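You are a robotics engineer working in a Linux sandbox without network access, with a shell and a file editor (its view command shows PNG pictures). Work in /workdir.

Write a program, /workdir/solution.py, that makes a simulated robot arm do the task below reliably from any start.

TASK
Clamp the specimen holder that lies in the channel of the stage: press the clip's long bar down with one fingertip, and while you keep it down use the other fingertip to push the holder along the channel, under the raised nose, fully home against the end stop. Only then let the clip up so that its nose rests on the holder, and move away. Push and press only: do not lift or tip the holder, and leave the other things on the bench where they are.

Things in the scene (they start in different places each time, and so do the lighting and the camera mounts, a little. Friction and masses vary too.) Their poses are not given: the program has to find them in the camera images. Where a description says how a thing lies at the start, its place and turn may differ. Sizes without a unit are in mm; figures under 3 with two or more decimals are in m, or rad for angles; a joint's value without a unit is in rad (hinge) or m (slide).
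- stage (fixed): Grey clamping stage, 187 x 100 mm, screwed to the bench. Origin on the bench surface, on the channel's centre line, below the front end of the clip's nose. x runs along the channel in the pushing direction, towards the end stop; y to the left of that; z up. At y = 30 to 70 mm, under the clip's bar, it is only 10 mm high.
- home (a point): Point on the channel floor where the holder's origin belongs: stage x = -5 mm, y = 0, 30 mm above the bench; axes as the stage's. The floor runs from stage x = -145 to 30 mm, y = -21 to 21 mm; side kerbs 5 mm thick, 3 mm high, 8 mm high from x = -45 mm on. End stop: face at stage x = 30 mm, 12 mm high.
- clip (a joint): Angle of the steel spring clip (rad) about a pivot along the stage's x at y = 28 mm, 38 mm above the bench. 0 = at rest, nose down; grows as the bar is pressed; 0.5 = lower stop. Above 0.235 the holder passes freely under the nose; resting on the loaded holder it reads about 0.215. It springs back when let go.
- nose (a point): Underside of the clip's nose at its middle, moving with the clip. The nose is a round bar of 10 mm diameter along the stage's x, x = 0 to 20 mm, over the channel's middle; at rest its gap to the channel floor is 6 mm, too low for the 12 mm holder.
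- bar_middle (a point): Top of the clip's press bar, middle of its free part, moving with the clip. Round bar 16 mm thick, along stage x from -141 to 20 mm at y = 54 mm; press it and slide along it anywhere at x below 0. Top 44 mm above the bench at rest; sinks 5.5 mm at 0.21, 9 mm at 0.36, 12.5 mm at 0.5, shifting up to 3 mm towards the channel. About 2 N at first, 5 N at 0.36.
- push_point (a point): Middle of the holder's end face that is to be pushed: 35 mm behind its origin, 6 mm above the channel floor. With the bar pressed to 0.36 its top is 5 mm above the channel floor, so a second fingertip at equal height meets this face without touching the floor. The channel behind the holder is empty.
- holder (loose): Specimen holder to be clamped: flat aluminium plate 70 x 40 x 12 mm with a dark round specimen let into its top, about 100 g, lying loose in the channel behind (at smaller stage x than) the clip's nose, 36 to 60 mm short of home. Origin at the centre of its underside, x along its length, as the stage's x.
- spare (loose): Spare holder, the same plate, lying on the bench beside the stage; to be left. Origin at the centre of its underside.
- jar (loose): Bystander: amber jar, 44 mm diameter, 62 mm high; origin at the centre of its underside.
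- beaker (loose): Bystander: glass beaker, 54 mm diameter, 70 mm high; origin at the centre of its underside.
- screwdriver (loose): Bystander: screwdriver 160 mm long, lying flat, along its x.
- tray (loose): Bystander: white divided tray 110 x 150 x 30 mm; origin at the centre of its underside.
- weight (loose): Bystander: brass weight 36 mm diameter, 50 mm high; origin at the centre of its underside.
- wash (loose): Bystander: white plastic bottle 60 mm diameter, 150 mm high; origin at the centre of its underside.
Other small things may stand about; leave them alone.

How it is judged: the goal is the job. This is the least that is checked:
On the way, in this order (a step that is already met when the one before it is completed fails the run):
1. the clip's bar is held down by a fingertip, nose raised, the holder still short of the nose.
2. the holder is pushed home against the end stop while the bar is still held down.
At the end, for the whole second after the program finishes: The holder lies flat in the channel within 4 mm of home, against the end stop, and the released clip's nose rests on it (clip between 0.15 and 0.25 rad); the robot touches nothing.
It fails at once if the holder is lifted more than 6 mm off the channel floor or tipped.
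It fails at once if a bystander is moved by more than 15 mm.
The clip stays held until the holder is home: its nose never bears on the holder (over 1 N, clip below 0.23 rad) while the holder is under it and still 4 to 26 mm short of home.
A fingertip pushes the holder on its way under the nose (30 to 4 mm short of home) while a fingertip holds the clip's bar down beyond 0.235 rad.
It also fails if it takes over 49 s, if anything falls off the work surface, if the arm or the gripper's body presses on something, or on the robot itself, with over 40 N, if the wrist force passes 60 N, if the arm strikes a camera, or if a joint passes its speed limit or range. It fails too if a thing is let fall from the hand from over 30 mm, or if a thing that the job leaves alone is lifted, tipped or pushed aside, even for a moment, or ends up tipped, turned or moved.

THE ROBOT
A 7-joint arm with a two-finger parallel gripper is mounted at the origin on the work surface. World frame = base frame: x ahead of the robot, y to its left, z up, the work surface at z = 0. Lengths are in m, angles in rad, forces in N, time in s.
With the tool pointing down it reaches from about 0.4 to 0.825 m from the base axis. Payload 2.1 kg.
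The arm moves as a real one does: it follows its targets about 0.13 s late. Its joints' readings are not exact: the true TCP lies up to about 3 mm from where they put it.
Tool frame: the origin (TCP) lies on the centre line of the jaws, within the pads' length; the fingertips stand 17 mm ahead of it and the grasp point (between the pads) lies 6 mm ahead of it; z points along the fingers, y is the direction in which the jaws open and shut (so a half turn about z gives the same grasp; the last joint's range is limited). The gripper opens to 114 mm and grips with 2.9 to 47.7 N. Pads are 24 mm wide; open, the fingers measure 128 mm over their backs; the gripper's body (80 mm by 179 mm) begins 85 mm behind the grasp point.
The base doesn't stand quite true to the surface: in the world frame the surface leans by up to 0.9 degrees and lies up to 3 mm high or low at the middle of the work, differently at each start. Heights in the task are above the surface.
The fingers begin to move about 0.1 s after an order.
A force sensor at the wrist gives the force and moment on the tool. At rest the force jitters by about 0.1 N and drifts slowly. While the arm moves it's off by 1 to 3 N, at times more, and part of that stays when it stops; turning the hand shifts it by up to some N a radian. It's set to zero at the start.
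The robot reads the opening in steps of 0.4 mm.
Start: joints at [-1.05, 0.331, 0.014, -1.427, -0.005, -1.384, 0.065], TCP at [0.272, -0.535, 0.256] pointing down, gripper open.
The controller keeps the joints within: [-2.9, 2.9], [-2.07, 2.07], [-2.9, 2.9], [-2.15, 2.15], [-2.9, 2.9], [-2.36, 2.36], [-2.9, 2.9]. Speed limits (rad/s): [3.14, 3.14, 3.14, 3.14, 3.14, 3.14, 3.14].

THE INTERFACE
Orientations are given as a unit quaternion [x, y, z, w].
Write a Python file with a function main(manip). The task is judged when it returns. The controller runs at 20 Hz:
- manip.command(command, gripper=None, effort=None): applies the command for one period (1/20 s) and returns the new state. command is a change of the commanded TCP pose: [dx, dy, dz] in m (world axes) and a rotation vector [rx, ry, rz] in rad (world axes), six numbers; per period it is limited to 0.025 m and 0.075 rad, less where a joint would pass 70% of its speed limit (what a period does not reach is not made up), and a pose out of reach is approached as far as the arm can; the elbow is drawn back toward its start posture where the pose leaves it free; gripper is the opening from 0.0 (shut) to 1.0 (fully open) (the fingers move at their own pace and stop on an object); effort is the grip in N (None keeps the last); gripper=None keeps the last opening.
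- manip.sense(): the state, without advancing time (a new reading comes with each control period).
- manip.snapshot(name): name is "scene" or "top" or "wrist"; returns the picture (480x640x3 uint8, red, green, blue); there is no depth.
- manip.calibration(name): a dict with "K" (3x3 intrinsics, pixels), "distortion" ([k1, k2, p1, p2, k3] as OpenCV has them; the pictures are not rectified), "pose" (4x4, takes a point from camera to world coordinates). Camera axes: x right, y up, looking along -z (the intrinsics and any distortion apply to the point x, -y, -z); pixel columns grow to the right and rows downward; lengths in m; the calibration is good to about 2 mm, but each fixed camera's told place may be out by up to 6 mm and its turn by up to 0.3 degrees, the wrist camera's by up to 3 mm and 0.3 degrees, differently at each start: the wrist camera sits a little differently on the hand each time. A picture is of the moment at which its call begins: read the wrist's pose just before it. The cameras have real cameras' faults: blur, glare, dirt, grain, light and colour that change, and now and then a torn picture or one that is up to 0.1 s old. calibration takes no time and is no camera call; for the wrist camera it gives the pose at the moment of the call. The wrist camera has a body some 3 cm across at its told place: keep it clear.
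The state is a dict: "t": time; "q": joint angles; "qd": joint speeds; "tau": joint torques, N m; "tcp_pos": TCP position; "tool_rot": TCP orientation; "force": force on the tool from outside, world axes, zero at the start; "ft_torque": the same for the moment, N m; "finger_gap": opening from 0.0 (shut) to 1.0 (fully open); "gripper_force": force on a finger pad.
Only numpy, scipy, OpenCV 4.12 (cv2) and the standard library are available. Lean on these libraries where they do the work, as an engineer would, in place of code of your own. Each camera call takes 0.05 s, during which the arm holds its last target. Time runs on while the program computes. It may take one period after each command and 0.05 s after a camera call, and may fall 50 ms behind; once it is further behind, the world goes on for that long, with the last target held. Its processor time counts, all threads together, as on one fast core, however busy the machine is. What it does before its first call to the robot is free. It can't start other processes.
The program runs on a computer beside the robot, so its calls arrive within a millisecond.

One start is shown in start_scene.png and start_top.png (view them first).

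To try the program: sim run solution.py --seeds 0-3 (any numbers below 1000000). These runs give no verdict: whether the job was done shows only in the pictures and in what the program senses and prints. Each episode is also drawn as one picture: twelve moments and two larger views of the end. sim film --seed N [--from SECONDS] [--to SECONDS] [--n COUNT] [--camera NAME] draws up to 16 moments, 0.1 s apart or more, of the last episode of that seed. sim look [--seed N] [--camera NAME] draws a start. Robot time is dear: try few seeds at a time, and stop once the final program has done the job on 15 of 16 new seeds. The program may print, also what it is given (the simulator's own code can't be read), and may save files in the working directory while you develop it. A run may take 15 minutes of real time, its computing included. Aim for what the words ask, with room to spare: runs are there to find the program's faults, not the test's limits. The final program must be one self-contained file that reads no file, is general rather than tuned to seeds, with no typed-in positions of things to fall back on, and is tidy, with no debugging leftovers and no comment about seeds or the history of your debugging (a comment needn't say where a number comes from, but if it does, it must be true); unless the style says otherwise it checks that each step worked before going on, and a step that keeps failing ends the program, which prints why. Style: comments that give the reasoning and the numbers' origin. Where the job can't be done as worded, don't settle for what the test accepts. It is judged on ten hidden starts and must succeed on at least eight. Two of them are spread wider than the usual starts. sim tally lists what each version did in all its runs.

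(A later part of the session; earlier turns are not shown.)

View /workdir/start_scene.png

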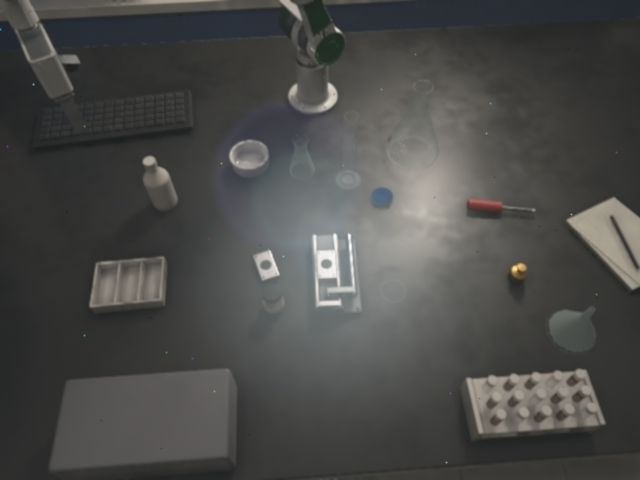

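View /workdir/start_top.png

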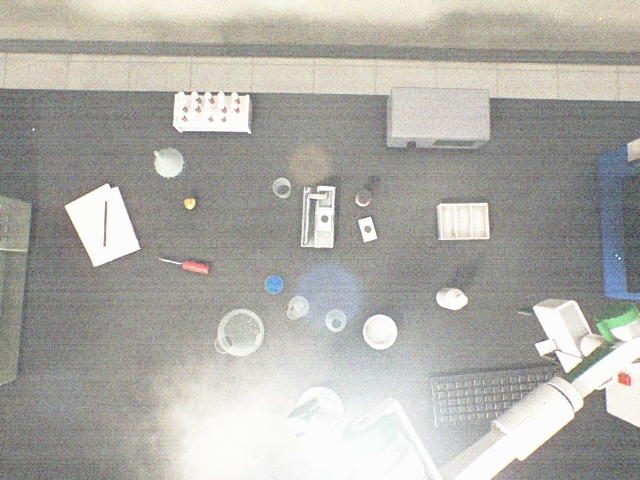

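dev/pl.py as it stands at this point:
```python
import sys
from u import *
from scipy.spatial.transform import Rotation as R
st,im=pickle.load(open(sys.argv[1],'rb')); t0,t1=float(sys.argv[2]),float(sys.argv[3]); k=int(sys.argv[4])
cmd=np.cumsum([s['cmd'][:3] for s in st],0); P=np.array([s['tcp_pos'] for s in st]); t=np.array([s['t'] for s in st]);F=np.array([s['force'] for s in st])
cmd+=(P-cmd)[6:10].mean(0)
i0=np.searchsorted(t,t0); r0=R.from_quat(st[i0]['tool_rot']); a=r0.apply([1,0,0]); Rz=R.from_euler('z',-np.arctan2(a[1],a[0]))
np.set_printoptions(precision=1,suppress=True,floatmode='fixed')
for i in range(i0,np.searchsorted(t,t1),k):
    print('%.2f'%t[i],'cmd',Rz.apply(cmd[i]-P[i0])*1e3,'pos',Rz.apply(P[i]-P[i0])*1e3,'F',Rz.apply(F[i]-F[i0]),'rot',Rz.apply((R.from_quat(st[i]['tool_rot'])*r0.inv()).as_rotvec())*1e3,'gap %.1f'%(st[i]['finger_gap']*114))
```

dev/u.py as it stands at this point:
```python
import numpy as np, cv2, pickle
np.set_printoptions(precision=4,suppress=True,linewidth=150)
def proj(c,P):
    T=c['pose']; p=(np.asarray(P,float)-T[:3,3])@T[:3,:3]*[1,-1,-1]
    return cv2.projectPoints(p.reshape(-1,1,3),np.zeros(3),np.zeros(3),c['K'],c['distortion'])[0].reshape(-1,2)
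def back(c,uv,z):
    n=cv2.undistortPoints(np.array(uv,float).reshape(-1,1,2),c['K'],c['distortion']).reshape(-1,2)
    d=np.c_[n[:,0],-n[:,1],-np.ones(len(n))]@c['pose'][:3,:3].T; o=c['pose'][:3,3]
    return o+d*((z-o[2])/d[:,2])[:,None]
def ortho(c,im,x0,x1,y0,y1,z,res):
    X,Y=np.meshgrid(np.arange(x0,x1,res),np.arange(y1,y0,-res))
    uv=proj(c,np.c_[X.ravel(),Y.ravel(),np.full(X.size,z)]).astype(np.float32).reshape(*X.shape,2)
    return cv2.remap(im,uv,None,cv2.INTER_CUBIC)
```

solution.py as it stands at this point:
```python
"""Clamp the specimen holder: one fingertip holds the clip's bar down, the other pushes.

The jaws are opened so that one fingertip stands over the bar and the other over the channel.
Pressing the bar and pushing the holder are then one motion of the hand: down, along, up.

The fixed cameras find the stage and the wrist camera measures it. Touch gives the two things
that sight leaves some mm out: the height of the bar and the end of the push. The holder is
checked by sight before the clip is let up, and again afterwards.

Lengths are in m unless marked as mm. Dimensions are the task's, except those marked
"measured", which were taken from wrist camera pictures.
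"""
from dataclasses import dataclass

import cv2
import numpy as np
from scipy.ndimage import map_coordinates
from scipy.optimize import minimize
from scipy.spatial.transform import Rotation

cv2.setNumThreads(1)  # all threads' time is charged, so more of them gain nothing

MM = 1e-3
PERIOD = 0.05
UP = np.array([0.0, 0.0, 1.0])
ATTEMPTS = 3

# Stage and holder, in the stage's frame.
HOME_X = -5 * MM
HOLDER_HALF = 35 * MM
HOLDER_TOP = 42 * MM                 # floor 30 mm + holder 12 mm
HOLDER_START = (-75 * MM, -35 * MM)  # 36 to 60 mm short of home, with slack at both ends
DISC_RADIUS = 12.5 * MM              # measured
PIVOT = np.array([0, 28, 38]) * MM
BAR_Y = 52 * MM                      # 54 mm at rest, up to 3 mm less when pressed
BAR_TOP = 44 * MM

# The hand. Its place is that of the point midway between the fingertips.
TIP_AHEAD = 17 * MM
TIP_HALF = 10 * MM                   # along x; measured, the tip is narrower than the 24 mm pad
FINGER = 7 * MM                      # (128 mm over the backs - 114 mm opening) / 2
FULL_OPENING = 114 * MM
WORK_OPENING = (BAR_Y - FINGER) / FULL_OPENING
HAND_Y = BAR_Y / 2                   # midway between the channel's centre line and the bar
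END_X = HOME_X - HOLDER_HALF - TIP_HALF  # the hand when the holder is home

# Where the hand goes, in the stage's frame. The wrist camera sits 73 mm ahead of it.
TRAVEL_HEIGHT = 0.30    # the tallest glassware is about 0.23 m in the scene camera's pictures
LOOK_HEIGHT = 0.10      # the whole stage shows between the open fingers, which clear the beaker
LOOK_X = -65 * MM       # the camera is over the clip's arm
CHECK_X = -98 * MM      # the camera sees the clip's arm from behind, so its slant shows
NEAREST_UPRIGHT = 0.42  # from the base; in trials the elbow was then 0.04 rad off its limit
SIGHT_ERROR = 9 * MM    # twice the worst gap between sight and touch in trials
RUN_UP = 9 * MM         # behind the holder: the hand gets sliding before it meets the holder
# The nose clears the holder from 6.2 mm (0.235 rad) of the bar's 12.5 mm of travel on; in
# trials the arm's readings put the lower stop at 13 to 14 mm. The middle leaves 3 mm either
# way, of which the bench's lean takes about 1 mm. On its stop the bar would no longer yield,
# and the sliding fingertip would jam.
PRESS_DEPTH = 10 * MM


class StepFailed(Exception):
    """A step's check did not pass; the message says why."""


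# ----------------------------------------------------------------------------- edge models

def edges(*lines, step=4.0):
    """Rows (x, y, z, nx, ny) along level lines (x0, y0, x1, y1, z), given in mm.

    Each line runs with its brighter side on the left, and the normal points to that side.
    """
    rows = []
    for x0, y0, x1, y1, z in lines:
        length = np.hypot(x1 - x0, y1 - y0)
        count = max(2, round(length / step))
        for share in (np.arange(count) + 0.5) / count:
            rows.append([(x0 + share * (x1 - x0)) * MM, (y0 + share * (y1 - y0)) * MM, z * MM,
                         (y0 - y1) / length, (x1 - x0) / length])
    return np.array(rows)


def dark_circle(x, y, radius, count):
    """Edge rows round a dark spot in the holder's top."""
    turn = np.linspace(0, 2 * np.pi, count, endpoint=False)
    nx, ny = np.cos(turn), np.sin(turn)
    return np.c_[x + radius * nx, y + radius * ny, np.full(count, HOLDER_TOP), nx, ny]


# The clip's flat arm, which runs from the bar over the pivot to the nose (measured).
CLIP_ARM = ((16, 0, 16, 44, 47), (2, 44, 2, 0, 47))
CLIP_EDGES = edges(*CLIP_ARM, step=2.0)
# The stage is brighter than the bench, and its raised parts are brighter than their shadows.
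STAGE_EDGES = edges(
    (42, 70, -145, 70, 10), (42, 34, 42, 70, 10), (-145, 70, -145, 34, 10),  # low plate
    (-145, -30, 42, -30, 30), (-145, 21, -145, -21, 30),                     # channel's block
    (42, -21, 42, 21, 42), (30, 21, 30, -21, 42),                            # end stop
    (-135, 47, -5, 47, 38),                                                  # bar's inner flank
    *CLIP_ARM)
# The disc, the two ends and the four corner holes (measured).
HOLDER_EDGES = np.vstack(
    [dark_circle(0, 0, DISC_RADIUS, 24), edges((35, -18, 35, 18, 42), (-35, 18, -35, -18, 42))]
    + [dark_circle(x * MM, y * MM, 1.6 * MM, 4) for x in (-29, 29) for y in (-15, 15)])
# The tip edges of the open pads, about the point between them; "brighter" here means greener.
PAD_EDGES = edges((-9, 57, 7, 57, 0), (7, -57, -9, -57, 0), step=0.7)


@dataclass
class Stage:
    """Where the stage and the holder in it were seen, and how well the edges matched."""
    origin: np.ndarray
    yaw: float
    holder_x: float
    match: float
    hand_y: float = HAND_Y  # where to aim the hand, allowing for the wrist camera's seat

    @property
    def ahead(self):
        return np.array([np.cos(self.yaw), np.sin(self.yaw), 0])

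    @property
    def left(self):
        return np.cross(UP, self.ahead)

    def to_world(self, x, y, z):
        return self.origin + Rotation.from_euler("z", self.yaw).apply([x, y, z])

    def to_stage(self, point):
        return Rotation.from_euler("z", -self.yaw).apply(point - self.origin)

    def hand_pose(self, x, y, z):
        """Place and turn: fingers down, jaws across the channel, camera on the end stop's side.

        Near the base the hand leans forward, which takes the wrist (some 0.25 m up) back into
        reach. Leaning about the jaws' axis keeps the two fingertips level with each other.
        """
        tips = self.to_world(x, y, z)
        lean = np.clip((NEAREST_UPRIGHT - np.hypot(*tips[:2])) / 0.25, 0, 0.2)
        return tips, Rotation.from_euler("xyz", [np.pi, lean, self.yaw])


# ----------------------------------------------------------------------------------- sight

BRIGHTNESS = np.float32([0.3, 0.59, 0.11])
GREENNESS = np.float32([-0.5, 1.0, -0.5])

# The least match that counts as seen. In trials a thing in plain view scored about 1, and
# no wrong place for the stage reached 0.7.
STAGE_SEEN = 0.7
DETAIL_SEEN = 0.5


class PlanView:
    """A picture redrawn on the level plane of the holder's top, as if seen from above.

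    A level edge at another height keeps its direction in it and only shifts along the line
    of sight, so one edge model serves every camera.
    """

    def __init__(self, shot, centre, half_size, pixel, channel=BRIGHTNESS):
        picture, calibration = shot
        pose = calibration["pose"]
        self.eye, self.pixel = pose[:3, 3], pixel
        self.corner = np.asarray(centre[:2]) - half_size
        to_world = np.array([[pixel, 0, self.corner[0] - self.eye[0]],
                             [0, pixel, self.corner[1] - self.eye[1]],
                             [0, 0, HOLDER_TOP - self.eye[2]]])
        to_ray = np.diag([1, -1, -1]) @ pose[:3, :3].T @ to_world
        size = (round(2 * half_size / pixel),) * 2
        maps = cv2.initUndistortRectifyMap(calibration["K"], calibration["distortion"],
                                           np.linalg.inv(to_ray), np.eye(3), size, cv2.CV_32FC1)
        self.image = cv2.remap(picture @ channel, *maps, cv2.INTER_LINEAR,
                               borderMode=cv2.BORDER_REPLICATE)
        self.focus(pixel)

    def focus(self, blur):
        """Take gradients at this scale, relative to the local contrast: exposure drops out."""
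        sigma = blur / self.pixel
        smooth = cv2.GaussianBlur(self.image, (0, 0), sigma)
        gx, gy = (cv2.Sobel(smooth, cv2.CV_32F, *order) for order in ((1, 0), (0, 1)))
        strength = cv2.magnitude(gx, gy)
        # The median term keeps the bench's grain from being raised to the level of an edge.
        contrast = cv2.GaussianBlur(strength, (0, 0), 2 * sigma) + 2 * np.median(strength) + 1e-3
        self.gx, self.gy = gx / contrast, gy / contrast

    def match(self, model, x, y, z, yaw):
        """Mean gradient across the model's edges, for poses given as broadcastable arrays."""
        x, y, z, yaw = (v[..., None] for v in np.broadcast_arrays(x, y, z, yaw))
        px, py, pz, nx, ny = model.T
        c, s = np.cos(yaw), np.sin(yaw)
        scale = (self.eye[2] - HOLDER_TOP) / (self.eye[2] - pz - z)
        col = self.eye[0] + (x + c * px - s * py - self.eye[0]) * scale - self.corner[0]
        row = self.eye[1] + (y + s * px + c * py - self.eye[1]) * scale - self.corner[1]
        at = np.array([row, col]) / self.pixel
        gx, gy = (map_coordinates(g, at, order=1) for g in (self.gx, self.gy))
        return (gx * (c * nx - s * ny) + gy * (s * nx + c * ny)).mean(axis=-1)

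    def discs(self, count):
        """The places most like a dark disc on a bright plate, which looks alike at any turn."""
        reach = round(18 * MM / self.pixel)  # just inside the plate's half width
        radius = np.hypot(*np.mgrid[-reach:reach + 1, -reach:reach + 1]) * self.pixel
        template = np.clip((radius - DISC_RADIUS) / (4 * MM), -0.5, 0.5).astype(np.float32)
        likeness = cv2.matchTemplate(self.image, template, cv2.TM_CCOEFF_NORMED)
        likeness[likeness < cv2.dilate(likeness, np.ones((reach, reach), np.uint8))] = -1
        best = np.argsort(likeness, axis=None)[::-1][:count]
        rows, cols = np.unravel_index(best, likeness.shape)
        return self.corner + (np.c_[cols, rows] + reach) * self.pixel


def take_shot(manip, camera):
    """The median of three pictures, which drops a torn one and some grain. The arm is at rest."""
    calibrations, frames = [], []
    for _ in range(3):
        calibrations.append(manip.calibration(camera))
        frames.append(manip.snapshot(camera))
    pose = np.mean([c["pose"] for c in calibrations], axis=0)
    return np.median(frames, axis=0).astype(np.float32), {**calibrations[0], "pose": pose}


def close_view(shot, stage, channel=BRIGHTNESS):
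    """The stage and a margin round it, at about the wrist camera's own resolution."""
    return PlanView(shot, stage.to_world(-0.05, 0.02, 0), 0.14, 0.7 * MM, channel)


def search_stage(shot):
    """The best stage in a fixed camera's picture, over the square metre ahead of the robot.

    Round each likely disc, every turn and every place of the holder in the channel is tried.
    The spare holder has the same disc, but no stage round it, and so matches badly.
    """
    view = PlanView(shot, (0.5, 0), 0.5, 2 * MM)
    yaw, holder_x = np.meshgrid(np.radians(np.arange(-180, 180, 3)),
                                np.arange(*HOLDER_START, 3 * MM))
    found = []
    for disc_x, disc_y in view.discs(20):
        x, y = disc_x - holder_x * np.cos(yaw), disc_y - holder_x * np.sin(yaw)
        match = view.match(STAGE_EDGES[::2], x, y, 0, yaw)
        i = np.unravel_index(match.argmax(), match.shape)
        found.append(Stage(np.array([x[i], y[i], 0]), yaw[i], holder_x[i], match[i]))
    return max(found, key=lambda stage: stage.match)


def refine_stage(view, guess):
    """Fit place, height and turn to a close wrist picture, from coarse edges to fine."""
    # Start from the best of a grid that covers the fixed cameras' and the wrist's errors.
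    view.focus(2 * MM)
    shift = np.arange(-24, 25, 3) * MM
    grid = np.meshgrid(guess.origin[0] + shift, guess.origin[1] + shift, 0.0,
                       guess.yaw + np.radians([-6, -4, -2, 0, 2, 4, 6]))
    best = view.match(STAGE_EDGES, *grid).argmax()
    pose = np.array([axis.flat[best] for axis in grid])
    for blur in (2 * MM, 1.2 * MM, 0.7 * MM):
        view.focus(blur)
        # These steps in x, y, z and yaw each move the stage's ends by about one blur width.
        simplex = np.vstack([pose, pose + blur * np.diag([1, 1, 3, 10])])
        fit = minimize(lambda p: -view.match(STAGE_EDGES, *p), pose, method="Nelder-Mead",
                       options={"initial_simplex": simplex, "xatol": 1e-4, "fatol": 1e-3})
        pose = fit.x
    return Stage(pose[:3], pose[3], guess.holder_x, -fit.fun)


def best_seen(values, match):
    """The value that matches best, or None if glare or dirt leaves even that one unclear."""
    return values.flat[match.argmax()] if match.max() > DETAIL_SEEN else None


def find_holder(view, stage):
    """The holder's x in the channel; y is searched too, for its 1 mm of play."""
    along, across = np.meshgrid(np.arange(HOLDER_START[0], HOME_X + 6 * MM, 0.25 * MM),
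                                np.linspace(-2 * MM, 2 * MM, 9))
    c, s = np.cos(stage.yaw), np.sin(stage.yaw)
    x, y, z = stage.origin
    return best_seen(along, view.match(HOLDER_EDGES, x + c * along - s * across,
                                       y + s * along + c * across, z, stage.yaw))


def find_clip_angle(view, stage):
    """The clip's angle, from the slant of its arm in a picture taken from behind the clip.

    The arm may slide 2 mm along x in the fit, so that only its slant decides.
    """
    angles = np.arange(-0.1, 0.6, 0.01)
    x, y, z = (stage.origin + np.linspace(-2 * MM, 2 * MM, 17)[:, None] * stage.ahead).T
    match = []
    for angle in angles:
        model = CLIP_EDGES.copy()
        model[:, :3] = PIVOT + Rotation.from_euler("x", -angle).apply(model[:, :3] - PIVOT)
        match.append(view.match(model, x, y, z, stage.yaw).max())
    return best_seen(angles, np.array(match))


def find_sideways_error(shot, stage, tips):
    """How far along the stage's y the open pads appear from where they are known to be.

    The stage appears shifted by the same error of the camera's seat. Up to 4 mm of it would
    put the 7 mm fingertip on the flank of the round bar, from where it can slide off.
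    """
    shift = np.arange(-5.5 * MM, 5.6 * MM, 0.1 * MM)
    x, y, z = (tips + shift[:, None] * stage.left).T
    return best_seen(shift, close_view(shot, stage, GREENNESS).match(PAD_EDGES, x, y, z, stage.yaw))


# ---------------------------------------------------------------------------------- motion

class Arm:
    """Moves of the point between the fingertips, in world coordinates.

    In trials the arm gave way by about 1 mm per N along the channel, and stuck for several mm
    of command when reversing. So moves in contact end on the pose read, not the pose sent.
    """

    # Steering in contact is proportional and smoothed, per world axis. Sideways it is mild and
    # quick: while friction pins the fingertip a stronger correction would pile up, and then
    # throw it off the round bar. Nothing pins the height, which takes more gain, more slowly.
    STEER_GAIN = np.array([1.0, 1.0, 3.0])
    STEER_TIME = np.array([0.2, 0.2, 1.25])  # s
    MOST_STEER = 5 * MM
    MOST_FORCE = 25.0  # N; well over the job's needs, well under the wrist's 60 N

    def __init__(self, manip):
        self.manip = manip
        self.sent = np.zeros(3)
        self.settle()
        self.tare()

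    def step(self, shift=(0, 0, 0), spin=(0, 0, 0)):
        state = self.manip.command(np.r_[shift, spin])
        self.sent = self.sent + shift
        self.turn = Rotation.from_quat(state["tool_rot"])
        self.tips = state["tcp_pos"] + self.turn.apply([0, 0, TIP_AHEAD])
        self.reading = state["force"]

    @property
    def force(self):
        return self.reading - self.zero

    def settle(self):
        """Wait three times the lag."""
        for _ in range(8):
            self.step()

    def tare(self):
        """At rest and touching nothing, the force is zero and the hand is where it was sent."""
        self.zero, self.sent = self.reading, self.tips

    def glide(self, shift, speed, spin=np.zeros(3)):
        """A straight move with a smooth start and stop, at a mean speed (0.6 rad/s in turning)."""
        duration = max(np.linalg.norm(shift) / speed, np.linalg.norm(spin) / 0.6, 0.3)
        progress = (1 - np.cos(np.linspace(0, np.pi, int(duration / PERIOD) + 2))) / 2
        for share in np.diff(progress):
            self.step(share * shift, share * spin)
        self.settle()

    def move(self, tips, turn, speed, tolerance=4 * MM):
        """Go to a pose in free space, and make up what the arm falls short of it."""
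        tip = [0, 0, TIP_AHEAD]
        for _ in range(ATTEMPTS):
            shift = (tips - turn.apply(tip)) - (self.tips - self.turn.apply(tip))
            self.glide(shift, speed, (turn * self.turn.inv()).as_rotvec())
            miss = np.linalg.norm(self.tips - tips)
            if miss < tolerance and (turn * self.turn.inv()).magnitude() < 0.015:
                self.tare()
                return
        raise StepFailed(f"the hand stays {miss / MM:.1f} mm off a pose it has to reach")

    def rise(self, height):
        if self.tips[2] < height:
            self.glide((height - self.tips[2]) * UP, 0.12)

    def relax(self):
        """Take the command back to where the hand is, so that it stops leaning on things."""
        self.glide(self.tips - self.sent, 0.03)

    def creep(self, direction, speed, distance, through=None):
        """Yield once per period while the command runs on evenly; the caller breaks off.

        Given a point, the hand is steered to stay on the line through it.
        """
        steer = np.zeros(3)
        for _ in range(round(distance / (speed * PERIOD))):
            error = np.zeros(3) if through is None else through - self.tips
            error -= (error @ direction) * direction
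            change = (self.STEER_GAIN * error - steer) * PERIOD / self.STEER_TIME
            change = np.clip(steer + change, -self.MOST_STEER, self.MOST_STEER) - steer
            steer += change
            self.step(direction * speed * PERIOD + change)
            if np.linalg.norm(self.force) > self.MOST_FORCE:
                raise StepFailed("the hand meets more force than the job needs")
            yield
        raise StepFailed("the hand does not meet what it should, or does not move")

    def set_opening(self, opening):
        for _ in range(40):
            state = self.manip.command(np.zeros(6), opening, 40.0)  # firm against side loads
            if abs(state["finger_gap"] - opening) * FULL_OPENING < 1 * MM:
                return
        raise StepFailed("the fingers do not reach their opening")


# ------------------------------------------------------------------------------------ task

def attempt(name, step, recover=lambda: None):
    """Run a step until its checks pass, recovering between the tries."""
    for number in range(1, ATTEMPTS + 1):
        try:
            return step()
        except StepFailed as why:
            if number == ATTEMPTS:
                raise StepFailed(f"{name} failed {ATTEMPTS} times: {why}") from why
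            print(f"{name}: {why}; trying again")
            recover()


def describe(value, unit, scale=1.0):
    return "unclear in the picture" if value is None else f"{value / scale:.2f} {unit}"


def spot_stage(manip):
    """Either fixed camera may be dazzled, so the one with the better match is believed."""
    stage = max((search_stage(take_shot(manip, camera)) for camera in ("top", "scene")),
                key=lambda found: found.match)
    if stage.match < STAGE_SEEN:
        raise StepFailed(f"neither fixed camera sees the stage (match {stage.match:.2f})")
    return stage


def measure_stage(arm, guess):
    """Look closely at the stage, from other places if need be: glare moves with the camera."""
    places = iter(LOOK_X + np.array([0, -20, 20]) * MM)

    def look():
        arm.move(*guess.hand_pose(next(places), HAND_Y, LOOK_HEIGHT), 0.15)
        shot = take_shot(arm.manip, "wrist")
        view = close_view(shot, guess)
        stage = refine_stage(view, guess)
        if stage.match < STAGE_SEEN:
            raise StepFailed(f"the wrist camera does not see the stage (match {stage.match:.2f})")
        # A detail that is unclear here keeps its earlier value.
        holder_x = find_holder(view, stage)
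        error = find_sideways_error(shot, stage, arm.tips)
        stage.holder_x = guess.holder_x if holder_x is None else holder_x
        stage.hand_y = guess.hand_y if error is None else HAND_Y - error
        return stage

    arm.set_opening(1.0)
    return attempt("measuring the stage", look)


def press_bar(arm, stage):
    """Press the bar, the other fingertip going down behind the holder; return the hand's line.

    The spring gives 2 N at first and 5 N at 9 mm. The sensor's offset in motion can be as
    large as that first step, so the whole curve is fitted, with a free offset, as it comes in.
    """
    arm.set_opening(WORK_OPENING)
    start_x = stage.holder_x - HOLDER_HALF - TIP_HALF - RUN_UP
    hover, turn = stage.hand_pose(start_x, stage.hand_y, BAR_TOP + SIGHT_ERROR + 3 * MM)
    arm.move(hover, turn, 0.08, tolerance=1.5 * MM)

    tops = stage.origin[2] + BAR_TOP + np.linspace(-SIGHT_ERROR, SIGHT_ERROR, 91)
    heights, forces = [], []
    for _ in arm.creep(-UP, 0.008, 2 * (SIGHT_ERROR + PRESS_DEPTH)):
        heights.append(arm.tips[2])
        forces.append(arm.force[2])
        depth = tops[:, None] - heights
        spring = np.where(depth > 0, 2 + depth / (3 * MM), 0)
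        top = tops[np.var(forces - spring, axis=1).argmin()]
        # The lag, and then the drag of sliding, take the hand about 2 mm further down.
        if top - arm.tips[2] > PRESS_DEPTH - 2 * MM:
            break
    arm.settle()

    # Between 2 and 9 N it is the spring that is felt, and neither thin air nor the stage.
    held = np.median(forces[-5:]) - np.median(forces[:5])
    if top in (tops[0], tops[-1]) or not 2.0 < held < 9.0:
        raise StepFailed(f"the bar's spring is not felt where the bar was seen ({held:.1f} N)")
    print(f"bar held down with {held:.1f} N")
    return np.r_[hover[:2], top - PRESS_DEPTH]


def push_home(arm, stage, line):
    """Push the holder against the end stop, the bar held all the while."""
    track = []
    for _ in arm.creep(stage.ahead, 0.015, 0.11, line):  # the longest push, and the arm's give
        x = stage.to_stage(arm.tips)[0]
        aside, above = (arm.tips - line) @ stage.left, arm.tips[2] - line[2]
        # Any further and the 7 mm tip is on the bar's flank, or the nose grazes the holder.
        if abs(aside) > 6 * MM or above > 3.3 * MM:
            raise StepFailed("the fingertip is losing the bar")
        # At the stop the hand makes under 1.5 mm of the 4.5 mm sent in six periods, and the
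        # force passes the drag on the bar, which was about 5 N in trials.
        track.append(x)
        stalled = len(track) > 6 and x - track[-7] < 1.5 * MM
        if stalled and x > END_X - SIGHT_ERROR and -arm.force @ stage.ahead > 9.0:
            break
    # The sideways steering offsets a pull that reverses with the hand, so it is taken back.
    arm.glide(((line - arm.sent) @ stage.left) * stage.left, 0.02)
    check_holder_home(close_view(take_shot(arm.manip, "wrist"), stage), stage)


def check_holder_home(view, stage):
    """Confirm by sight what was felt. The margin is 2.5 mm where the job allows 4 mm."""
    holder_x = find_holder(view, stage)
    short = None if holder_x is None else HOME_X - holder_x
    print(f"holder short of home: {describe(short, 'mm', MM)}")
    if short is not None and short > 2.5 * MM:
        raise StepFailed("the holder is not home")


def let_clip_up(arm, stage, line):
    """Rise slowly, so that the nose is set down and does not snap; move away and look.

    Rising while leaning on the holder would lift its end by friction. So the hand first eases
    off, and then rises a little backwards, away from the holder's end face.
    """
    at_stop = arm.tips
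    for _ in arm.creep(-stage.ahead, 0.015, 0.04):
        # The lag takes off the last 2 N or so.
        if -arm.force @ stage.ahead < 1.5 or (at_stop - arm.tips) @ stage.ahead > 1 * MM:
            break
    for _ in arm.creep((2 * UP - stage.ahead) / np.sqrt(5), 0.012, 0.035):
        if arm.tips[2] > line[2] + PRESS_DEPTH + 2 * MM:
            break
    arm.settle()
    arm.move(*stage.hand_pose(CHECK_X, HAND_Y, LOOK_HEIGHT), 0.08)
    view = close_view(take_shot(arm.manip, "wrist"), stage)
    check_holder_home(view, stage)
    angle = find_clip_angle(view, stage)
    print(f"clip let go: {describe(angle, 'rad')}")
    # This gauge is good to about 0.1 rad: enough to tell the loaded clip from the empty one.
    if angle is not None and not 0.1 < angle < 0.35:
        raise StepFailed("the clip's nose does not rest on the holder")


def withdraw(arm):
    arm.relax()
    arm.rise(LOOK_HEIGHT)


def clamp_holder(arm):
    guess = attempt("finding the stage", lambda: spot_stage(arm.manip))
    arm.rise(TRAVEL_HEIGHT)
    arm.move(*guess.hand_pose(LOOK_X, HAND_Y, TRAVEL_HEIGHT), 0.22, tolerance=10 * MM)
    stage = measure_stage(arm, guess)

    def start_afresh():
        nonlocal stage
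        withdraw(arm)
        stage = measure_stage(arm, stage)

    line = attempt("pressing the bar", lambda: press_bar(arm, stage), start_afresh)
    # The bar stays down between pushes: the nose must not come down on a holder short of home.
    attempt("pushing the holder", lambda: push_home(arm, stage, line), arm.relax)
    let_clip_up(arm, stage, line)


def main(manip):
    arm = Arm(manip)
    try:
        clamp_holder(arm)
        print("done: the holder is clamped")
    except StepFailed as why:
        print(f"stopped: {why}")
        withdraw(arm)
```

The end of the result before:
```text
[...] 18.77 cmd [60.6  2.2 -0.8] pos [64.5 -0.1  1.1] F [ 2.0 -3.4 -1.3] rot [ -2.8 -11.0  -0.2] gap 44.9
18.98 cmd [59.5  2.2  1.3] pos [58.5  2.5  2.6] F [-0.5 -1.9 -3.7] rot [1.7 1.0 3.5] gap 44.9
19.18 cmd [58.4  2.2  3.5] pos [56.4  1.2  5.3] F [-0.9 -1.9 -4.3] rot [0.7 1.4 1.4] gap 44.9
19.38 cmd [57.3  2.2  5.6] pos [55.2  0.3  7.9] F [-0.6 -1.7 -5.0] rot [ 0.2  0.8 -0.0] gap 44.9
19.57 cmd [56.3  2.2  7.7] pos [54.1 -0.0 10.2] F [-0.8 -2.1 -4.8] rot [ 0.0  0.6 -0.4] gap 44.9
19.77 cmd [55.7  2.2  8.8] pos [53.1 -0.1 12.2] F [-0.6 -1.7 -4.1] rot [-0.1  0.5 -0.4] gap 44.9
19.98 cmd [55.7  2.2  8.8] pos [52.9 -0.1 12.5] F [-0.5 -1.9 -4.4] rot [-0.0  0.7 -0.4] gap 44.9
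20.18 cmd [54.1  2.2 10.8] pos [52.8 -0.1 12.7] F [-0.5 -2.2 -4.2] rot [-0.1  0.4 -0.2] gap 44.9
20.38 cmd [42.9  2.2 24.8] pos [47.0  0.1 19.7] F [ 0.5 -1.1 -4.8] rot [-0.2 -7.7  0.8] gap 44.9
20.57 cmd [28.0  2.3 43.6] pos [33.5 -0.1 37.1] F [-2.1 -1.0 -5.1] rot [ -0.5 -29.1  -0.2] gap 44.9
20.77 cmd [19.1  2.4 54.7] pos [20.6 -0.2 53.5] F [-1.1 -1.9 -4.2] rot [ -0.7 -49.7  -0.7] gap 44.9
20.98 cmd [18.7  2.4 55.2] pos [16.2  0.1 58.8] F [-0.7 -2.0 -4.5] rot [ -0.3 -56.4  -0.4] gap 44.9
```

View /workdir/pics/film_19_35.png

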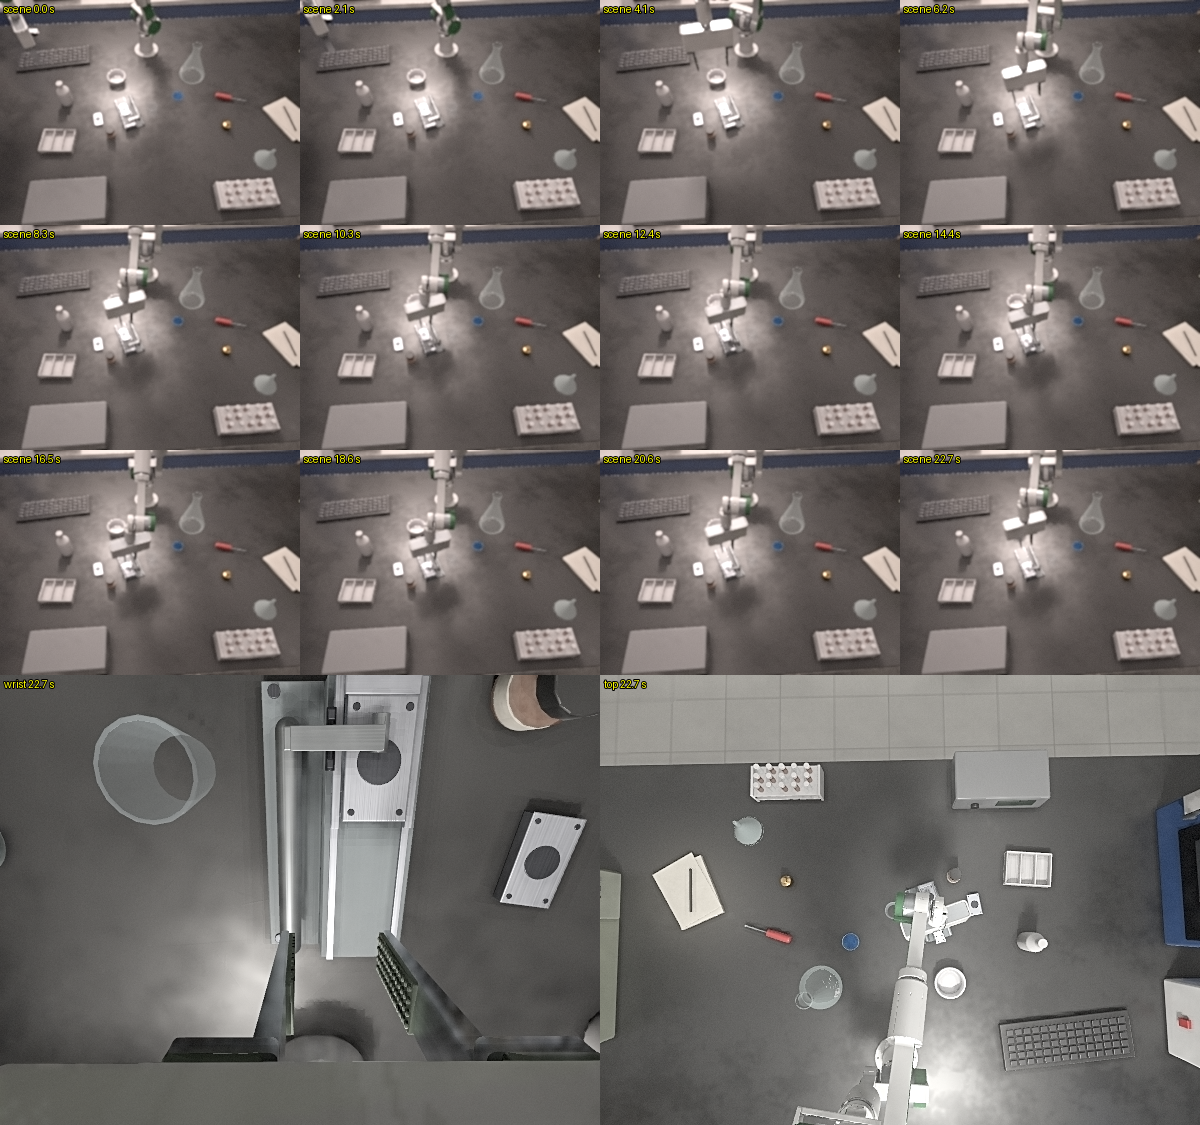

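```bash
cd /workdir; python3 - <<'E'
s=open('solution.py').read()
def rep(a,b):
    global s
    assert s.count(a)==1,a
    s=s.replace(a,b)
rep("BAR_Y = 52 * MM                      # 54 mm at rest, up to 3 mm less when pressed","BAR_Y = 51.5 * MM                    # while held down; 54 mm at rest")
rep("SIGHT_ERROR = 9 * MM    # twice the worst","SIGHT_ERROR = 10 * MM   # about twice the worst")
rep("SIGHT_ERROR, 91)","SIGHT_ERROR, 101)")
open('solution.py','w').write(s)
E
for s in 28 47 74; do sim run dev/log.py --seeds $s; done
```

```text
seed 28: ran (24.94 s, 0.54 s of it while the program computed)
  peaks (forces smoothed over 0.04 s; joint_speed as a share of its limit): {'wrist_N': 17.12, 'joint_speed': 0.16}
  printed:
      stage [ 0.5853  0.1996 -0.0022] yaw -18 holder -63.5 match 1.04 hand_y 24.6
    bar held down with 3.6 N
    holder short of home: -0.25 mm
      top 48.4 end x -52.9 dy -2.4..1.7 dz -1.3..0.8 (under nose max -0.6) t 13.6 minq4 -1.81
    holder short of home: -1.00 mm
    clip let go: 0.14 rad
      release dy -2.2..-1.5 mindz -1.0 Fx at lift 0.1 dx -0.5, peakF 17.3
    done: the holder is clamped
      [1.33, 0.73, 0.99, 1.0, 1.14] /workdir/dev/run_223185076.pkl
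seed 28 drawn, picture: /workdir/pics/film_22_28.png
1 run
seed 47: ran (22.14 s, 0.49 s of it while the program computed)
  peaks (forces smoothed over 0.04 s; joint_speed as a share of its limit): {'wrist_N': 16.48, 'joint_speed': 0.16}
  printed:
      stage [ 0.6382  0.1108 -0.0086] yaw -15 holder -41.2 match 1.19 hand_y 25.8
    bar held down with 4.2 N
    holder short of home: -0.50 mm
      top 48.6 end x -51.6 dy -1.1..1.4 dz -1.1..0.6 (under nose max -0.2) t 12.6 minq4 -1.75
    holder short of home: -0.75 mm
    clip let go: 0.19 rad
      release dy -2.8..-0.6 mindz -0.6 Fx at lift -0.7 dx -0.4, peakF 16.9
    done: the holder is clamped
      [1.47, 0.94, 1.14, 1.14, 1.4] /workdir/dev/run_223215111.pkl
seed 47 drawn, picture: /workdir/pics/film_23_47.png
1 run
seed 74: ran (25.21 s, 0.46 s of it while the program computed)
  peaks (forces smoothed over 0.04 s; joint_speed as a share of its limit): {'wrist_N': 17.76, 'joint_speed': 0.32}
  printed:
      stage [ 0.6947  0.0985 -0.0056] yaw 7 holder -51.0 match 1.26 hand_y 25.7
    bar held down with 4.4 N
      top 48.4 end x -51.9 dy -0.5..1.4 dz -2.0..0.7 (under nose max -0.8) t 13.1 minq4 -1.69
    pushing the holder: the hand meets more force than the job needs; trying again
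    holder short of home: -0.25 mm
      top 48.4 end x -52.1 dy 1.2..1.5 dz -2.9..-1.0 (under nose max -1.0) t 18.6 minq4 -1.69
    holder short of home: -0.50 mm
    clip let go: 0.24 rad
      release dy 1.2..1.4 mindz -2.5 Fx at lift -0.4 dx -0.5, peakF 21.7
    done: the holder is clamped
      [1.43, 1.16, 1.12, 1.18, 1.47] /workdir/dev/run_223245503.pkl
seed 74 drawn, picture: /workdir/pics/film_24_74.png
1 run
```

```bash
cd /workdir/dev; python3 pl.py run_223245503.pkl 10.2 13 4;python3 pl.py run_223245503.pkl 13 21 1 | awk 'NR%3==0 || (NR>75 && NR<125)'
```

```text
10.21 cmd [ 1.8  2.5 -4.0] pos [0.0 0.0 0.0] F [0.0 0.0 0.0] rot [0.0 0.0 0.0] gap 44.5
10.41 cmd [ 1.8  2.5 -4.0] pos [1.5 0.2 0.1] F [ 0.6  0.1 -0.8] rot [ 0.8 -5.7 -0.1] gap 44.5
10.61 cmd [ 1.8  2.5 -5.6] pos [1.0 0.1 0.2] F [ 0.2  0.0 -0.8] rot [ 0.7 -5.2  0.0] gap 44.5
10.81 cmd [ 1.8  2.5 -7.2] pos [ 0.8  0.1 -0.9] F [ 0.9  0.1 -0.3] rot [ 0.6 -4.6  0.0] gap 44.5
11.01 cmd [ 1.8  2.5 -8.8] pos [ 0.9  0.2 -3.3] F [ 0.2  0.1 -0.2] rot [ 0.5 -3.4  0.0] gap 44.5
11.21 cmd [  1.8   2.5 -10.4] pos [ 0.8  0.2 -5.3] F [ 0.3 -0.0 -0.6] rot [ 0.4 -2.7  0.1] gap 44.5
11.41 cmd [  1.8   2.5 -12.0] pos [ 0.6  0.1 -7.2] F [ 0.4 -0.1 -0.5] rot [ 0.4 -2.1  0.1] gap 44.5
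11.61 cmd [  1.8   2.5 -13.6] pos [ 0.5  0.2 -8.8] F [ 0.1  0.0 -0.3] rot [ 0.4 -2.1  0.1] gap 44.5
11.81 cmd [  1.8   2.5 -15.2] pos [ 0.6  0.3 -9.8] F [-0.1  0.4  1.8] rot [ 0.5 -2.0  4.0] gap 44.5
12.01 cmd [  1.8   2.5 -16.8] pos [  0.6   0.3 -11.6] F [ 0.2 -0.2 -1.8] rot [ 0.3 -2.2  1.8] gap 44.5
12.21 cmd [  1.8   2.5 -18.4] pos [  0.6   0.5 -13.3] F [0.3 0.7 2.8] rot [ 0.7 -2.1  0.8] gap 44.5
12.41 cmd [  1.8   2.5 -20.0] pos [  0.5   0.5 -15.0] F [0.6 0.8 3.2] rot [ 0.5 -2.0  0.2] gap 44.5
12.61 cmd [  1.8   2.5 -21.6] pos [  0.5   0.4 -16.6] F [-0.0  0.5  3.5] rot [ 0.4 -2.0  0.4] gap 44.5
12.81 cmd [  1.8   2.5 -22.0] pos [  0.6   0.2 -17.9] F [0.1 0.7 4.0] rot [ 0.4 -2.1  0.2] gap 44.5
13.11 cmd [ 2.0  2.3 -4.0] pos [-0.0 -0.0 -0.1] F [0.1 0.1 0.1] rot [-0.0 -0.1 -0.0] gap 44.5
13.26 cmd [ 4.2  2.3 -4.1] pos [ 0.0 -0.2 -1.4] F [ 0.0 -0.2  1.3] rot [-0.4  1.2  0.1] gap 44.5
13.41 cmd [ 6.5  2.5 -3.8] pos [ 0.1 -0.3 -1.7] F [0.0 0.4 0.6] rot [-0.9  6.9  0.1] gap 44.5
13.56 cmd [ 8.7  2.6 -3.5] pos [ 0.3 -0.3 -2.0] F [-2.4 -0.2  0.9] rot [-1.5 12.0  1.4] gap 44.5
13.71 cmd [11.0  2.6 -3.0] pos [ 0.5 -0.4 -2.4] F [-4.4 -0.5  1.3] rot [-2.1 17.0  2.3] gap 44.5
13.86 cmd [13.2  2.7 -2.6] pos [ 0.7 -0.5 -2.7] F [-6.1 -0.4  1.4] rot [-2.7 22.0  3.4] gap 44.5
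14.01 cmd [15.5  2.7 -2.0] pos [ 3.2 -0.0 -2.3] F [-6.7 -1.3  1.4] rot [-2.5 21.1  3.3] gap 44.5
14.16 cmd [17.7  2.5 -1.8] pos [ 5.0  0.2 -2.1] F [-5.9 -0.3  0.7] rot [-2.7 22.1  4.4] gap 44.5
14.31 cmd [20.0  2.2 -1.6] pos [ 7.3  0.6 -1.8] F [-5.1 -0.3  0.9] rot [-2.6 22.1  5.0] gap 44.5
14.46 cmd [22.2  1.9 -1.6] pos [ 9.6  1.0 -1.7] F [-4.8 -0.0  0.1] rot [-2.5 21.7  5.9] gap 44.5
14.61 cmd [24.5  1.5 -1.5] pos [12.0  1.4 -1.6] F [-5.5  0.6 -0.5] rot [-2.1 21.2  6.5] gap 44.5
14.76 cmd [26.7  1.2 -1.5] pos [14.1  1.4 -1.6] F [-4.8  0.1  0.1] rot [-1.7 21.6  6.7] gap 44.5
14.91 cmd [29.0  1.0 -1.5] pos [16.4  1.4 -1.6] F [-5.1  0.8  0.2] rot [-1.5 21.5  6.7] gap 44.5
15.06 cmd [31.2  1.0 -1.5] pos [18.6  1.3 -1.6] F [-5.6  0.8  0.4] rot [-1.4 21.6  6.4] gap 44.5
15.21 cmd [33.5  1.1 -1.5] pos [20.8  1.2 -1.6] F [-5.5  1.0  0.4] rot [-1.3 21.6  6.0] gap 44.5
15.36 cmd [35.7  1.1 -1.5] pos [23.0  1.1 -1.6] F [-5.4  0.9  0.1] rot [-1.3 21.7  5.5] gap 44.5
15.51 cmd [38.0  1.2 -1.4] pos [25.3  1.1 -1.6] F [-5.2  1.0 -0.6] rot [-1.1 21.7  5.1] gap 44.5
15.66 cmd [40.2  1.3 -1.4] pos [27.5  1.1 -1.6] F [-5.1  0.3  0.1] rot [-1.2 21.7  5.2] gap 44.5
15.81 cmd [42.5  1.3 -1.4] pos [29.8  1.1 -1.6] F [-5.2  0.5  0.0] rot [-1.3 21.7  5.1] gap 44.5
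15.96 cmd [44.7  1.3 -1.4] pos [32.1  1.1 -1.6] F [-5.3  0.3 -0.4] rot [-1.2 21.6  5.0] gap 44.5
16.11 cmd [47.0  1.2 -1.4] pos [34.4  1.1 -1.6] F [-5.3  0.2  0.2] rot [-1.2 21.5  5.1] gap 44.5
16.26 cmd [49.2  1.2 -1.4] pos [36.7  1.1 -1.6] F [-5.1  1.0 -0.2] rot [-1.2 21.6  5.1] gap 44.5
16.41 cmd [51.5  1.2 -1.4] pos [38.9  1.1 -1.6] F [-5.2 -0.2 -0.1] rot [-1.2 21.6  5.1] gap 44.5
16.56 cmd [53.7  1.2 -1.4] pos [41.2  1.1 -1.6] F [-5.7  0.9 -0.5] rot [-1.2 21.6  5.2] gap 44.5
16.71 cmd [56.0  1.2 -1.4] pos [43.4  1.1 -1.6] F [-5.7  0.8  0.0] rot [-1.2 21.6  5.2] gap 44.5
16.76 cmd [56.7  1.2 -1.4] pos [44.2  1.1 -1.6] F [-5.5  0.8 -0.1] rot [-1.2 21.6  5.2] gap 44.5
16.81 cmd [57.5  1.2 -1.4] pos [44.9  1.1 -1.6] F [-6.0  1.0  0.3] rot [-1.2 21.5  5.2] gap 44.5
16.86 cmd [58.2  1.2 -1.4] pos [45.7  1.1 -1.6] F [-5.5  0.3 -0.0] rot [-1.3 21.5  5.2] gap 44.5
16.91 cmd [59.0  1.2 -1.4] pos [46.4  1.1 -1.6] F [-5.5  0.7  0.2] rot [-1.3 21.6  5.2] gap 44.5
16.96 cmd [59.7  1.2 -1.4] pos [47.2  1.1 -1.6] F [-5.6  1.2  0.2] rot [-1.3 21.5  5.2] gap 44.5
17.01 cmd [60.5  1.2 -1.4] pos [48.0  1.1 -1.6] F [-5.3  1.2 -0.3] rot [-1.3 21.6  5.3] gap 44.5
17.06 cmd [61.2  1.2 -1.4] pos [48.7  1.1 -1.6] F [-4.6  1.0 -0.1] rot [-1.3 21.5  5.3] gap 44.5
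17.11 cmd [62.0  1.2 -1.4] pos [49.5  1.1 -1.6] F [-5.1  1.0 -0.0] rot [-1.3 21.5  5.4] gap 44.5
17.16 cmd [62.7  1.2 -1.4] pos [50.2  1.1 -1.6] F [-5.1  0.7  0.1] rot [-1.3 21.5  5.4] gap 44.5
17.21 cmd [63.5  1.2 -1.4] pos [51.0  1.1 -1.6] F [-5.4  0.4  0.1] rot [-1.3 21.5  5.4] gap 44.5
17.26 cmd [64.2  1.2 -1.4] pos [51.8  1.1 -1.6] F [-5.1  0.8  0.1] rot [-1.3 21.5  5.5] gap 44.5
17.31 cmd [65.0  1.2 -1.4] pos [52.5  1.1 -1.6] F [-5.1  0.9  0.2] rot [-1.3 21.5  5.5] gap 44.5
17.36 cmd [65.7  1.2 -1.4] pos [52.8  1.1 -1.6] F [-6.4  0.7  0.8] rot [-1.3 22.9  5.1] gap 44.5
17.41 cmd [66.5  1.2 -1.4] pos [52.8  1.1 -1.7] F [-7.0  0.8  1.6] rot [-1.4 24.8  5.0] gap 44.5
17.46 cmd [67.2  1.2 -1.4] pos [52.9  1.1 -1.7] F [-8.1  1.0  2.5] rot [-1.5 26.4  4.5] gap 44.5
17.51 cmd [68.0  1.2 -1.4] pos [53.0  1.1 -1.7] F [-9.2  1.0  3.2] rot [-1.4 28.2  3.9] gap 44.5
17.56 cmd [68.7  1.2 -1.4] pos [53.5  1.3 -1.6] F [-9.5  1.4 23.9] rot [ -0.6  28.6 -11.3] gap 44.5
17.61 cmd [68.4  1.3 -1.5] pos [53.6  1.2 -1.7] F [-10.1   0.0  -6.7] rot [ -0.9  30.1 -14.2] gap 44.5
17.66 cmd [67.5  1.4 -1.7] pos [53.6  1.4 -2.0] F [-10.4   1.1   3.4] rot [ -0.9  31.2 -12.5] gap 44.5
17.71 cmd [66.1  1.6 -2.1] pos [53.6  1.4 -2.0] F [-10.6   1.4   4.2] rot [ -0.7  31.3 -12.1] gap 44.5
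17.76 cmd [64.2  1.9 -2.7] pos [53.6  1.4 -2.0] F [-10.7   1.2   3.7] rot [ -0.9  31.3 -11.8] gap 44.5
17.81 cmd [62.1  2.3 -3.3] pos [53.5  1.4 -2.1] F [-10.3   1.4   7.1] rot [ -0.9  30.4 -11.7] gap 44.5
17.86 cmd [59.9  2.6 -3.9] pos [53.5  1.4 -2.2] F [-9.6  1.2  7.4] rot [ -1.1  27.3 -11.4] gap 44.5
17.91 cmd [57.8  2.9 -4.5] pos [53.4  1.6 -2.1] F [-8.3 -0.4 18.8] rot [ -0.9  23.2 -10.7] gap 44.5
17.96 cmd [55.9  3.2 -5.0] pos [53.2  1.5 -2.5] F [-5.6  0.1  6.7] rot [-1.6 18.5 -9.7] gap 44.5
18.01 cmd [54.5  3.4 -5.4] pos [53.1  1.6 -2.6] F [-3.3  0.5  5.7] rot [-1.5 13.7 -9.5] gap 44.5
18.06 cmd [53.6  3.6 -5.6] pos [53.0  1.6 -2.6] F [-1.6  0.0  4.7] rot [-1.8  9.4 -9.2] gap 44.5
18.11 cmd [53.2  3.6 -5.7] pos [53.0  1.5 -2.6] F [-0.1  0.0  4.5] rot [-1.7  5.9 -9.1] gap 44.5
18.16 cmd [53.2  3.6 -5.7] pos [52.9  1.5 -2.7] F [0.3 0.0 4.3] rot [-1.5  3.5 -9.1] gap 44.5
18.21 cmd [53.2  3.6 -5.7] pos [52.9  1.5 -3.0] F [0.3 0.2 3.3] rot [-1.3  2.0 -8.9] gap 44.5
18.26 cmd [53.2  3.6 -5.7] pos [52.9  1.4 -3.3] F [0.4 0.5 3.0] rot [-0.8  1.3 -9.1] gap 44.5
18.31 cmd [53.2  3.6 -5.7] pos [52.9  1.3 -3.6] F [0.3 0.1 2.8] rot [-0.5  0.8 -9.5] gap 44.5
18.36 cmd [53.2  3.6 -5.7] pos [52.9  1.3 -3.7] F [0.0 0.0 3.1] rot [-0.5  0.6 -9.4] gap 44.5
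18.41 cmd [53.2  3.6 -5.7] pos [52.9  1.3 -3.7] F [0.1 0.1 3.3] rot [-0.5  0.6 -9.3] gap 44.5
18.46 cmd [53.2  3.6 -5.7] pos [52.8  1.3 -3.7] F [ 0.1 -0.1  3.2] rot [-0.5  0.7 -9.4] gap 44.5
18.51 cmd [53.2  3.6 -5.7] pos [52.9  1.3 -3.7] F [0.2 0.2 3.1] rot [-0.5  0.6 -9.4] gap 44.5
18.56 cmd [54.0  3.3 -5.4] pos [52.9  1.3 -3.7] F [0.1 0.1 3.2] rot [-0.5  0.6 -9.3] gap 44.5
18.61 cmd [54.7  3.1 -5.0] pos [52.9  1.3 -3.7] F [0.3 0.0 3.2] rot [-0.6  0.6 -9.4] gap 44.5
18.66 cmd [55.5  2.9 -4.7] pos [52.9  1.3 -3.7] F [0.1 0.1 3.2] rot [-0.5  0.6 -9.3] gap 44.5
18.71 cmd [56.2  2.8 -4.4] pos [52.9  1.3 -3.6] F [0.3 0.0 1.8] rot [-0.5  0.9 -9.4] gap 44.5
18.76 cmd [57.0  2.7 -4.1] pos [52.9  1.3 -3.4] F [0.5 0.6 0.3] rot [-0.1  1.5 -9.5] gap 44.5
18.81 cmd [57.7  2.6 -3.9] pos [52.9  1.4 -2.9] F [-0.1  0.6 -0.3] rot [-0.1  2.6 -9.8] gap 44.5
18.86 cmd [58.5  2.5 -3.7] pos [52.8  1.5 -2.5] F [ 0.2  0.5 -1.2] rot [-0.6  4.6 -8.0] gap 44.5
18.91 cmd [59.2  2.4 -3.5] pos [52.9  1.5 -2.1] F [-0.2  0.9 -1.5] rot [-0.4  6.7 -7.7] gap 44.5
18.96 cmd [60.0  2.4 -3.5] pos [53.0  1.5 -1.8] F [-1.3  1.0 -1.7] rot [-0.3  9.0 -7.3] gap 44.5
19.01 cmd [60.7  2.3 -3.4] pos [53.0  1.5 -1.8] F [-2.8  0.1 -1.2] rot [-0.5 11.0 -6.6] gap 44.5
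19.06 cmd [61.5  2.3 -3.4] pos [53.0  1.5 -1.8] F [-4.7  0.3 -0.6] rot [ 0.1 12.9 -6.3] gap 44.5
19.11 cmd [62.2  2.2 -3.4] pos [53.1  1.5 -2.0] F [-6.1  0.5 -0.3] rot [ 0.4 14.7 -6.0] gap 44.5
19.16 cmd [63.0  2.2 -3.3] pos [53.1  1.4 -2.2] F [-6.9  0.6 -0.5] rot [ 0.7 16.6 -6.0] gap 44.5
19.26 cmd [64.5  2.2 -3.1] pos [53.2  1.4 -2.7] F [-8.2  1.2 -0.5] rot [ 0.8 20.2 -6.0] gap 44.5
19.41 cmd [65.2  2.2 -3.0] pos [53.3  1.3 -3.1] F [-10.2   1.3   0.1] rot [ 0.7 24.9 -6.3] gap 44.5
19.56 cmd [65.2  2.3 -3.0] pos [53.3  1.2 -3.0] F [-11.0   0.9   0.6] rot [ 0.4 26.1 -4.7] gap 44.5
19.71 cmd [65.2  2.3 -3.0] pos [53.3  1.2 -3.1] F [-11.0   1.0   0.6] rot [ 0.3 26.1 -4.7] gap 44.5
19.86 cmd [65.2  2.3 -3.0] pos [53.3  1.2 -3.1] F [-10.9   0.9   0.6] rot [ 0.3 26.2 -4.6] gap 44.5
20.01 cmd [65.2  2.3 -3.0] pos [53.3  1.2 -3.0] F [-10.9   0.9   0.7] rot [ 0.3 26.1 -4.6] gap 44.5
20.31 cmd [63.0  2.3 -3.0] pos [53.3  1.2 -3.0] F [-11.0   1.0   0.7] rot [ 0.3 26.1 -4.7] gap 44.5
20.46 cmd [60.7  2.3 -3.0] pos [53.3  1.3 -3.1] F [-10.2  -0.4  14.0] rot [ 0.6 25.1 -4.3] gap 44.5
20.61 cmd [58.5  2.3 -3.0] pos [53.2  1.2 -3.3] F [-7.8  1.7  0.3] rot [ 0.8 20.2 -3.9] gap 44.5
20.76 cmd [56.2  2.3 -3.0] pos [53.0  1.3 -3.0] F [-5.0  1.6 -0.3] rot [ 1.3 15.1 -3.5] gap 44.5
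20.91 cmd [54.0  2.3 -3.0] pos [52.9  1.4 -2.5] F [-3.4  1.1 -0.9] rot [ 1.5  9.4 -3.0] gap 44.5
```

```bash
cd /workdir; python3 - <<'E'
s=open('solution.py').read()
def rep(a,b):
    global s
    assert s.count(a)==1,a
    s=s.replace(a,b)
rep("from dataclasses","from collections import deque\nfrom dataclasses")
rep("        self.sent = np.zeros(3)\n","        self.sent = np.zeros(3)\n        self.readings = deque(maxlen=3)\n")
rep('''        self.reading = state["force"]
''','''        self.readings.append(state["force"])
''')
rep('''        return self.reading - self.zero
''','''        """The median of three readings: a chattering contact gives single spikes of 20 N."""
        return np.median(self.readings, axis=0) - self.zero
''')
rep("self.zero, self.sent = self.reading, self.tips","self.zero, self.sent = np.median(self.readings, axis=0), self.tips")
rep("        forces.append(arm.force[2])\n","        forces.append(arm.readings[-1][2])  # unfiltered, to keep in step with the height\n")
rep('''        spring = np.where(depth > 0, 2 + depth / (3 * MM), 0)
        top = tops[np.var(forces - spring, axis=1).argmin()]
''','''        rest = forces - np.where(depth > 0, 2 + depth / (3 * MM), 0)
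        misfit = np.abs(rest - np.median(rest, axis=1, keepdims=True)).sum(axis=1)
        top = tops[misfit.argmin()]
''')
rep("The lag takes off the last 2 N or so.","The lag takes off the rest.")
open('solution.py','w').write(s)
E
cd dev; cat > t4.py <<'E'
from u import *
import glob
for f in sorted(glob.glob('run_*.pkl'))[9:]:
    st,_=pickle.load(open(f,'rb'))
    S=[s for s in st if abs(s['cmd'][2]+.0004)<1e-9 and abs(s['cmd'][0])<1e-9]
    h=np.array([s['tcp_pos'][2]-.017 for s in S]);F=np.array([s['force'][2] for s in S]); tops=h[0]-np.linspace(.023,.003,101)
    o=[]
    for n in range(1,len(h)+1):
        d=tops[:,None]-h[:n]; r=F[:n]-np.where(d>0,2+d/.003,0)
        t1=tops[np.abs(r-np.median(r,1,keepdims=True)).sum(1).argmin()]; t2=tops[r.var(1).argmin()]; o.append(t1-h[n-1])
    print(f,'L1-L2 %.1f'%((t1-t2)*1e3),'max false depth before contact %.1f'%(1e3*max([x for x,z in zip(o,h) if z>t2+.0005])))
E
python3 t4.py; cd ..; sim run solution.py --seeds 1000-1003
```

```text
run_222724117.pkl L1-L2 0.0 max false depth before contact -15.3
run_222754230.pkl L1-L2 0.0 max false depth before contact -13.5
run_222787177.pkl L1-L2 0.0 max false depth before contact -10.8
run_222812226.pkl L1-L2 0.0 max false depth before contact -14.9
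run_222898257.pkl L1-L2 0.0 max false depth before contact -15.3
run_222921749.pkl L1-L2 0.0 max false depth before contact -10.8
run_222944905.pkl L1-L2 0.0 max false depth before contact -13.5
run_223035673.pkl L1-L2 0.0 max false depth before contact -18.0
run_223066467.pkl L1-L2 0.0 max false depth before contact -13.5
run_223096436.pkl L1-L2 -0.2 max false depth before contact -15.2
run_223185076.pkl L1-L2 0.0 max false depth before contact -15.5
run_223215111.pkl L1-L2 0.0 max false depth before contact -14.9
run_223245503.pkl L1-L2 -0.2 max false depth before contact -14.8
seed 1000: ran (23.07 s, 0.53 s of it while the program computed)
  peaks (forces smoothed over 0.04 s; joint_speed as a share of its limit): {'wrist_N': 17.24, 'joint_speed': 0.17}
  printed:
    bar held down with 4.3 N
    holder short of home: -0.00 mm
    holder short of home: -1.00 mm
    clip let go: 0.19 rad
    done: the holder is clamped
seed 1001: ran (22.32 s, 0.47 s of it while the program computed)
  peaks (forces smoothed over 0.04 s; joint_speed as a share of its limit): {'wrist_N': 16.14, 'joint_speed': 0.18}
  printed:
    bar held down with 3.5 N
    holder short of home: -0.25 mm
    holder short of home: -0.75 mm
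    clip let go: 0.18 rad
    done: the holder is clamped
seed 1002: ran (23.37 s, 0.52 s of it while the program computed)
  peaks (forces smoothed over 0.04 s; joint_speed as a share of its limit): {'wrist_N': 17.76, 'joint_speed': 0.16}
  printed:
    bar held down with 3.6 N
    holder short of home: -1.00 mm
    holder short of home: -0.50 mm
    clip let go: 0.26 rad
    done: the holder is clamped
seed 1003: ran (23.64 s, 0.54 s of it while the program computed)
  peaks (forces smoothed over 0.04 s; joint_speed as a share of its limit): {'wrist_N': 16.3, 'joint_speed': 0.17}
  printed:
    bar held down with 4.1 N
    holder short of home: -0.00 mm
    holder short of home: -0.50 mm
    clip let go: 0.24 rad
    done: the holder is clamped
seed 1000 drawn, picture: /workdir/pics/film_28_1000.png
seed 1001 drawn, picture: /workdir/pics/film_28_1001.png
seed 1002 drawn, picture: /workdir/pics/film_28_1002.png
seed 1003 drawn, picture: /workdir/pics/film_28_1003.png
4 run
```

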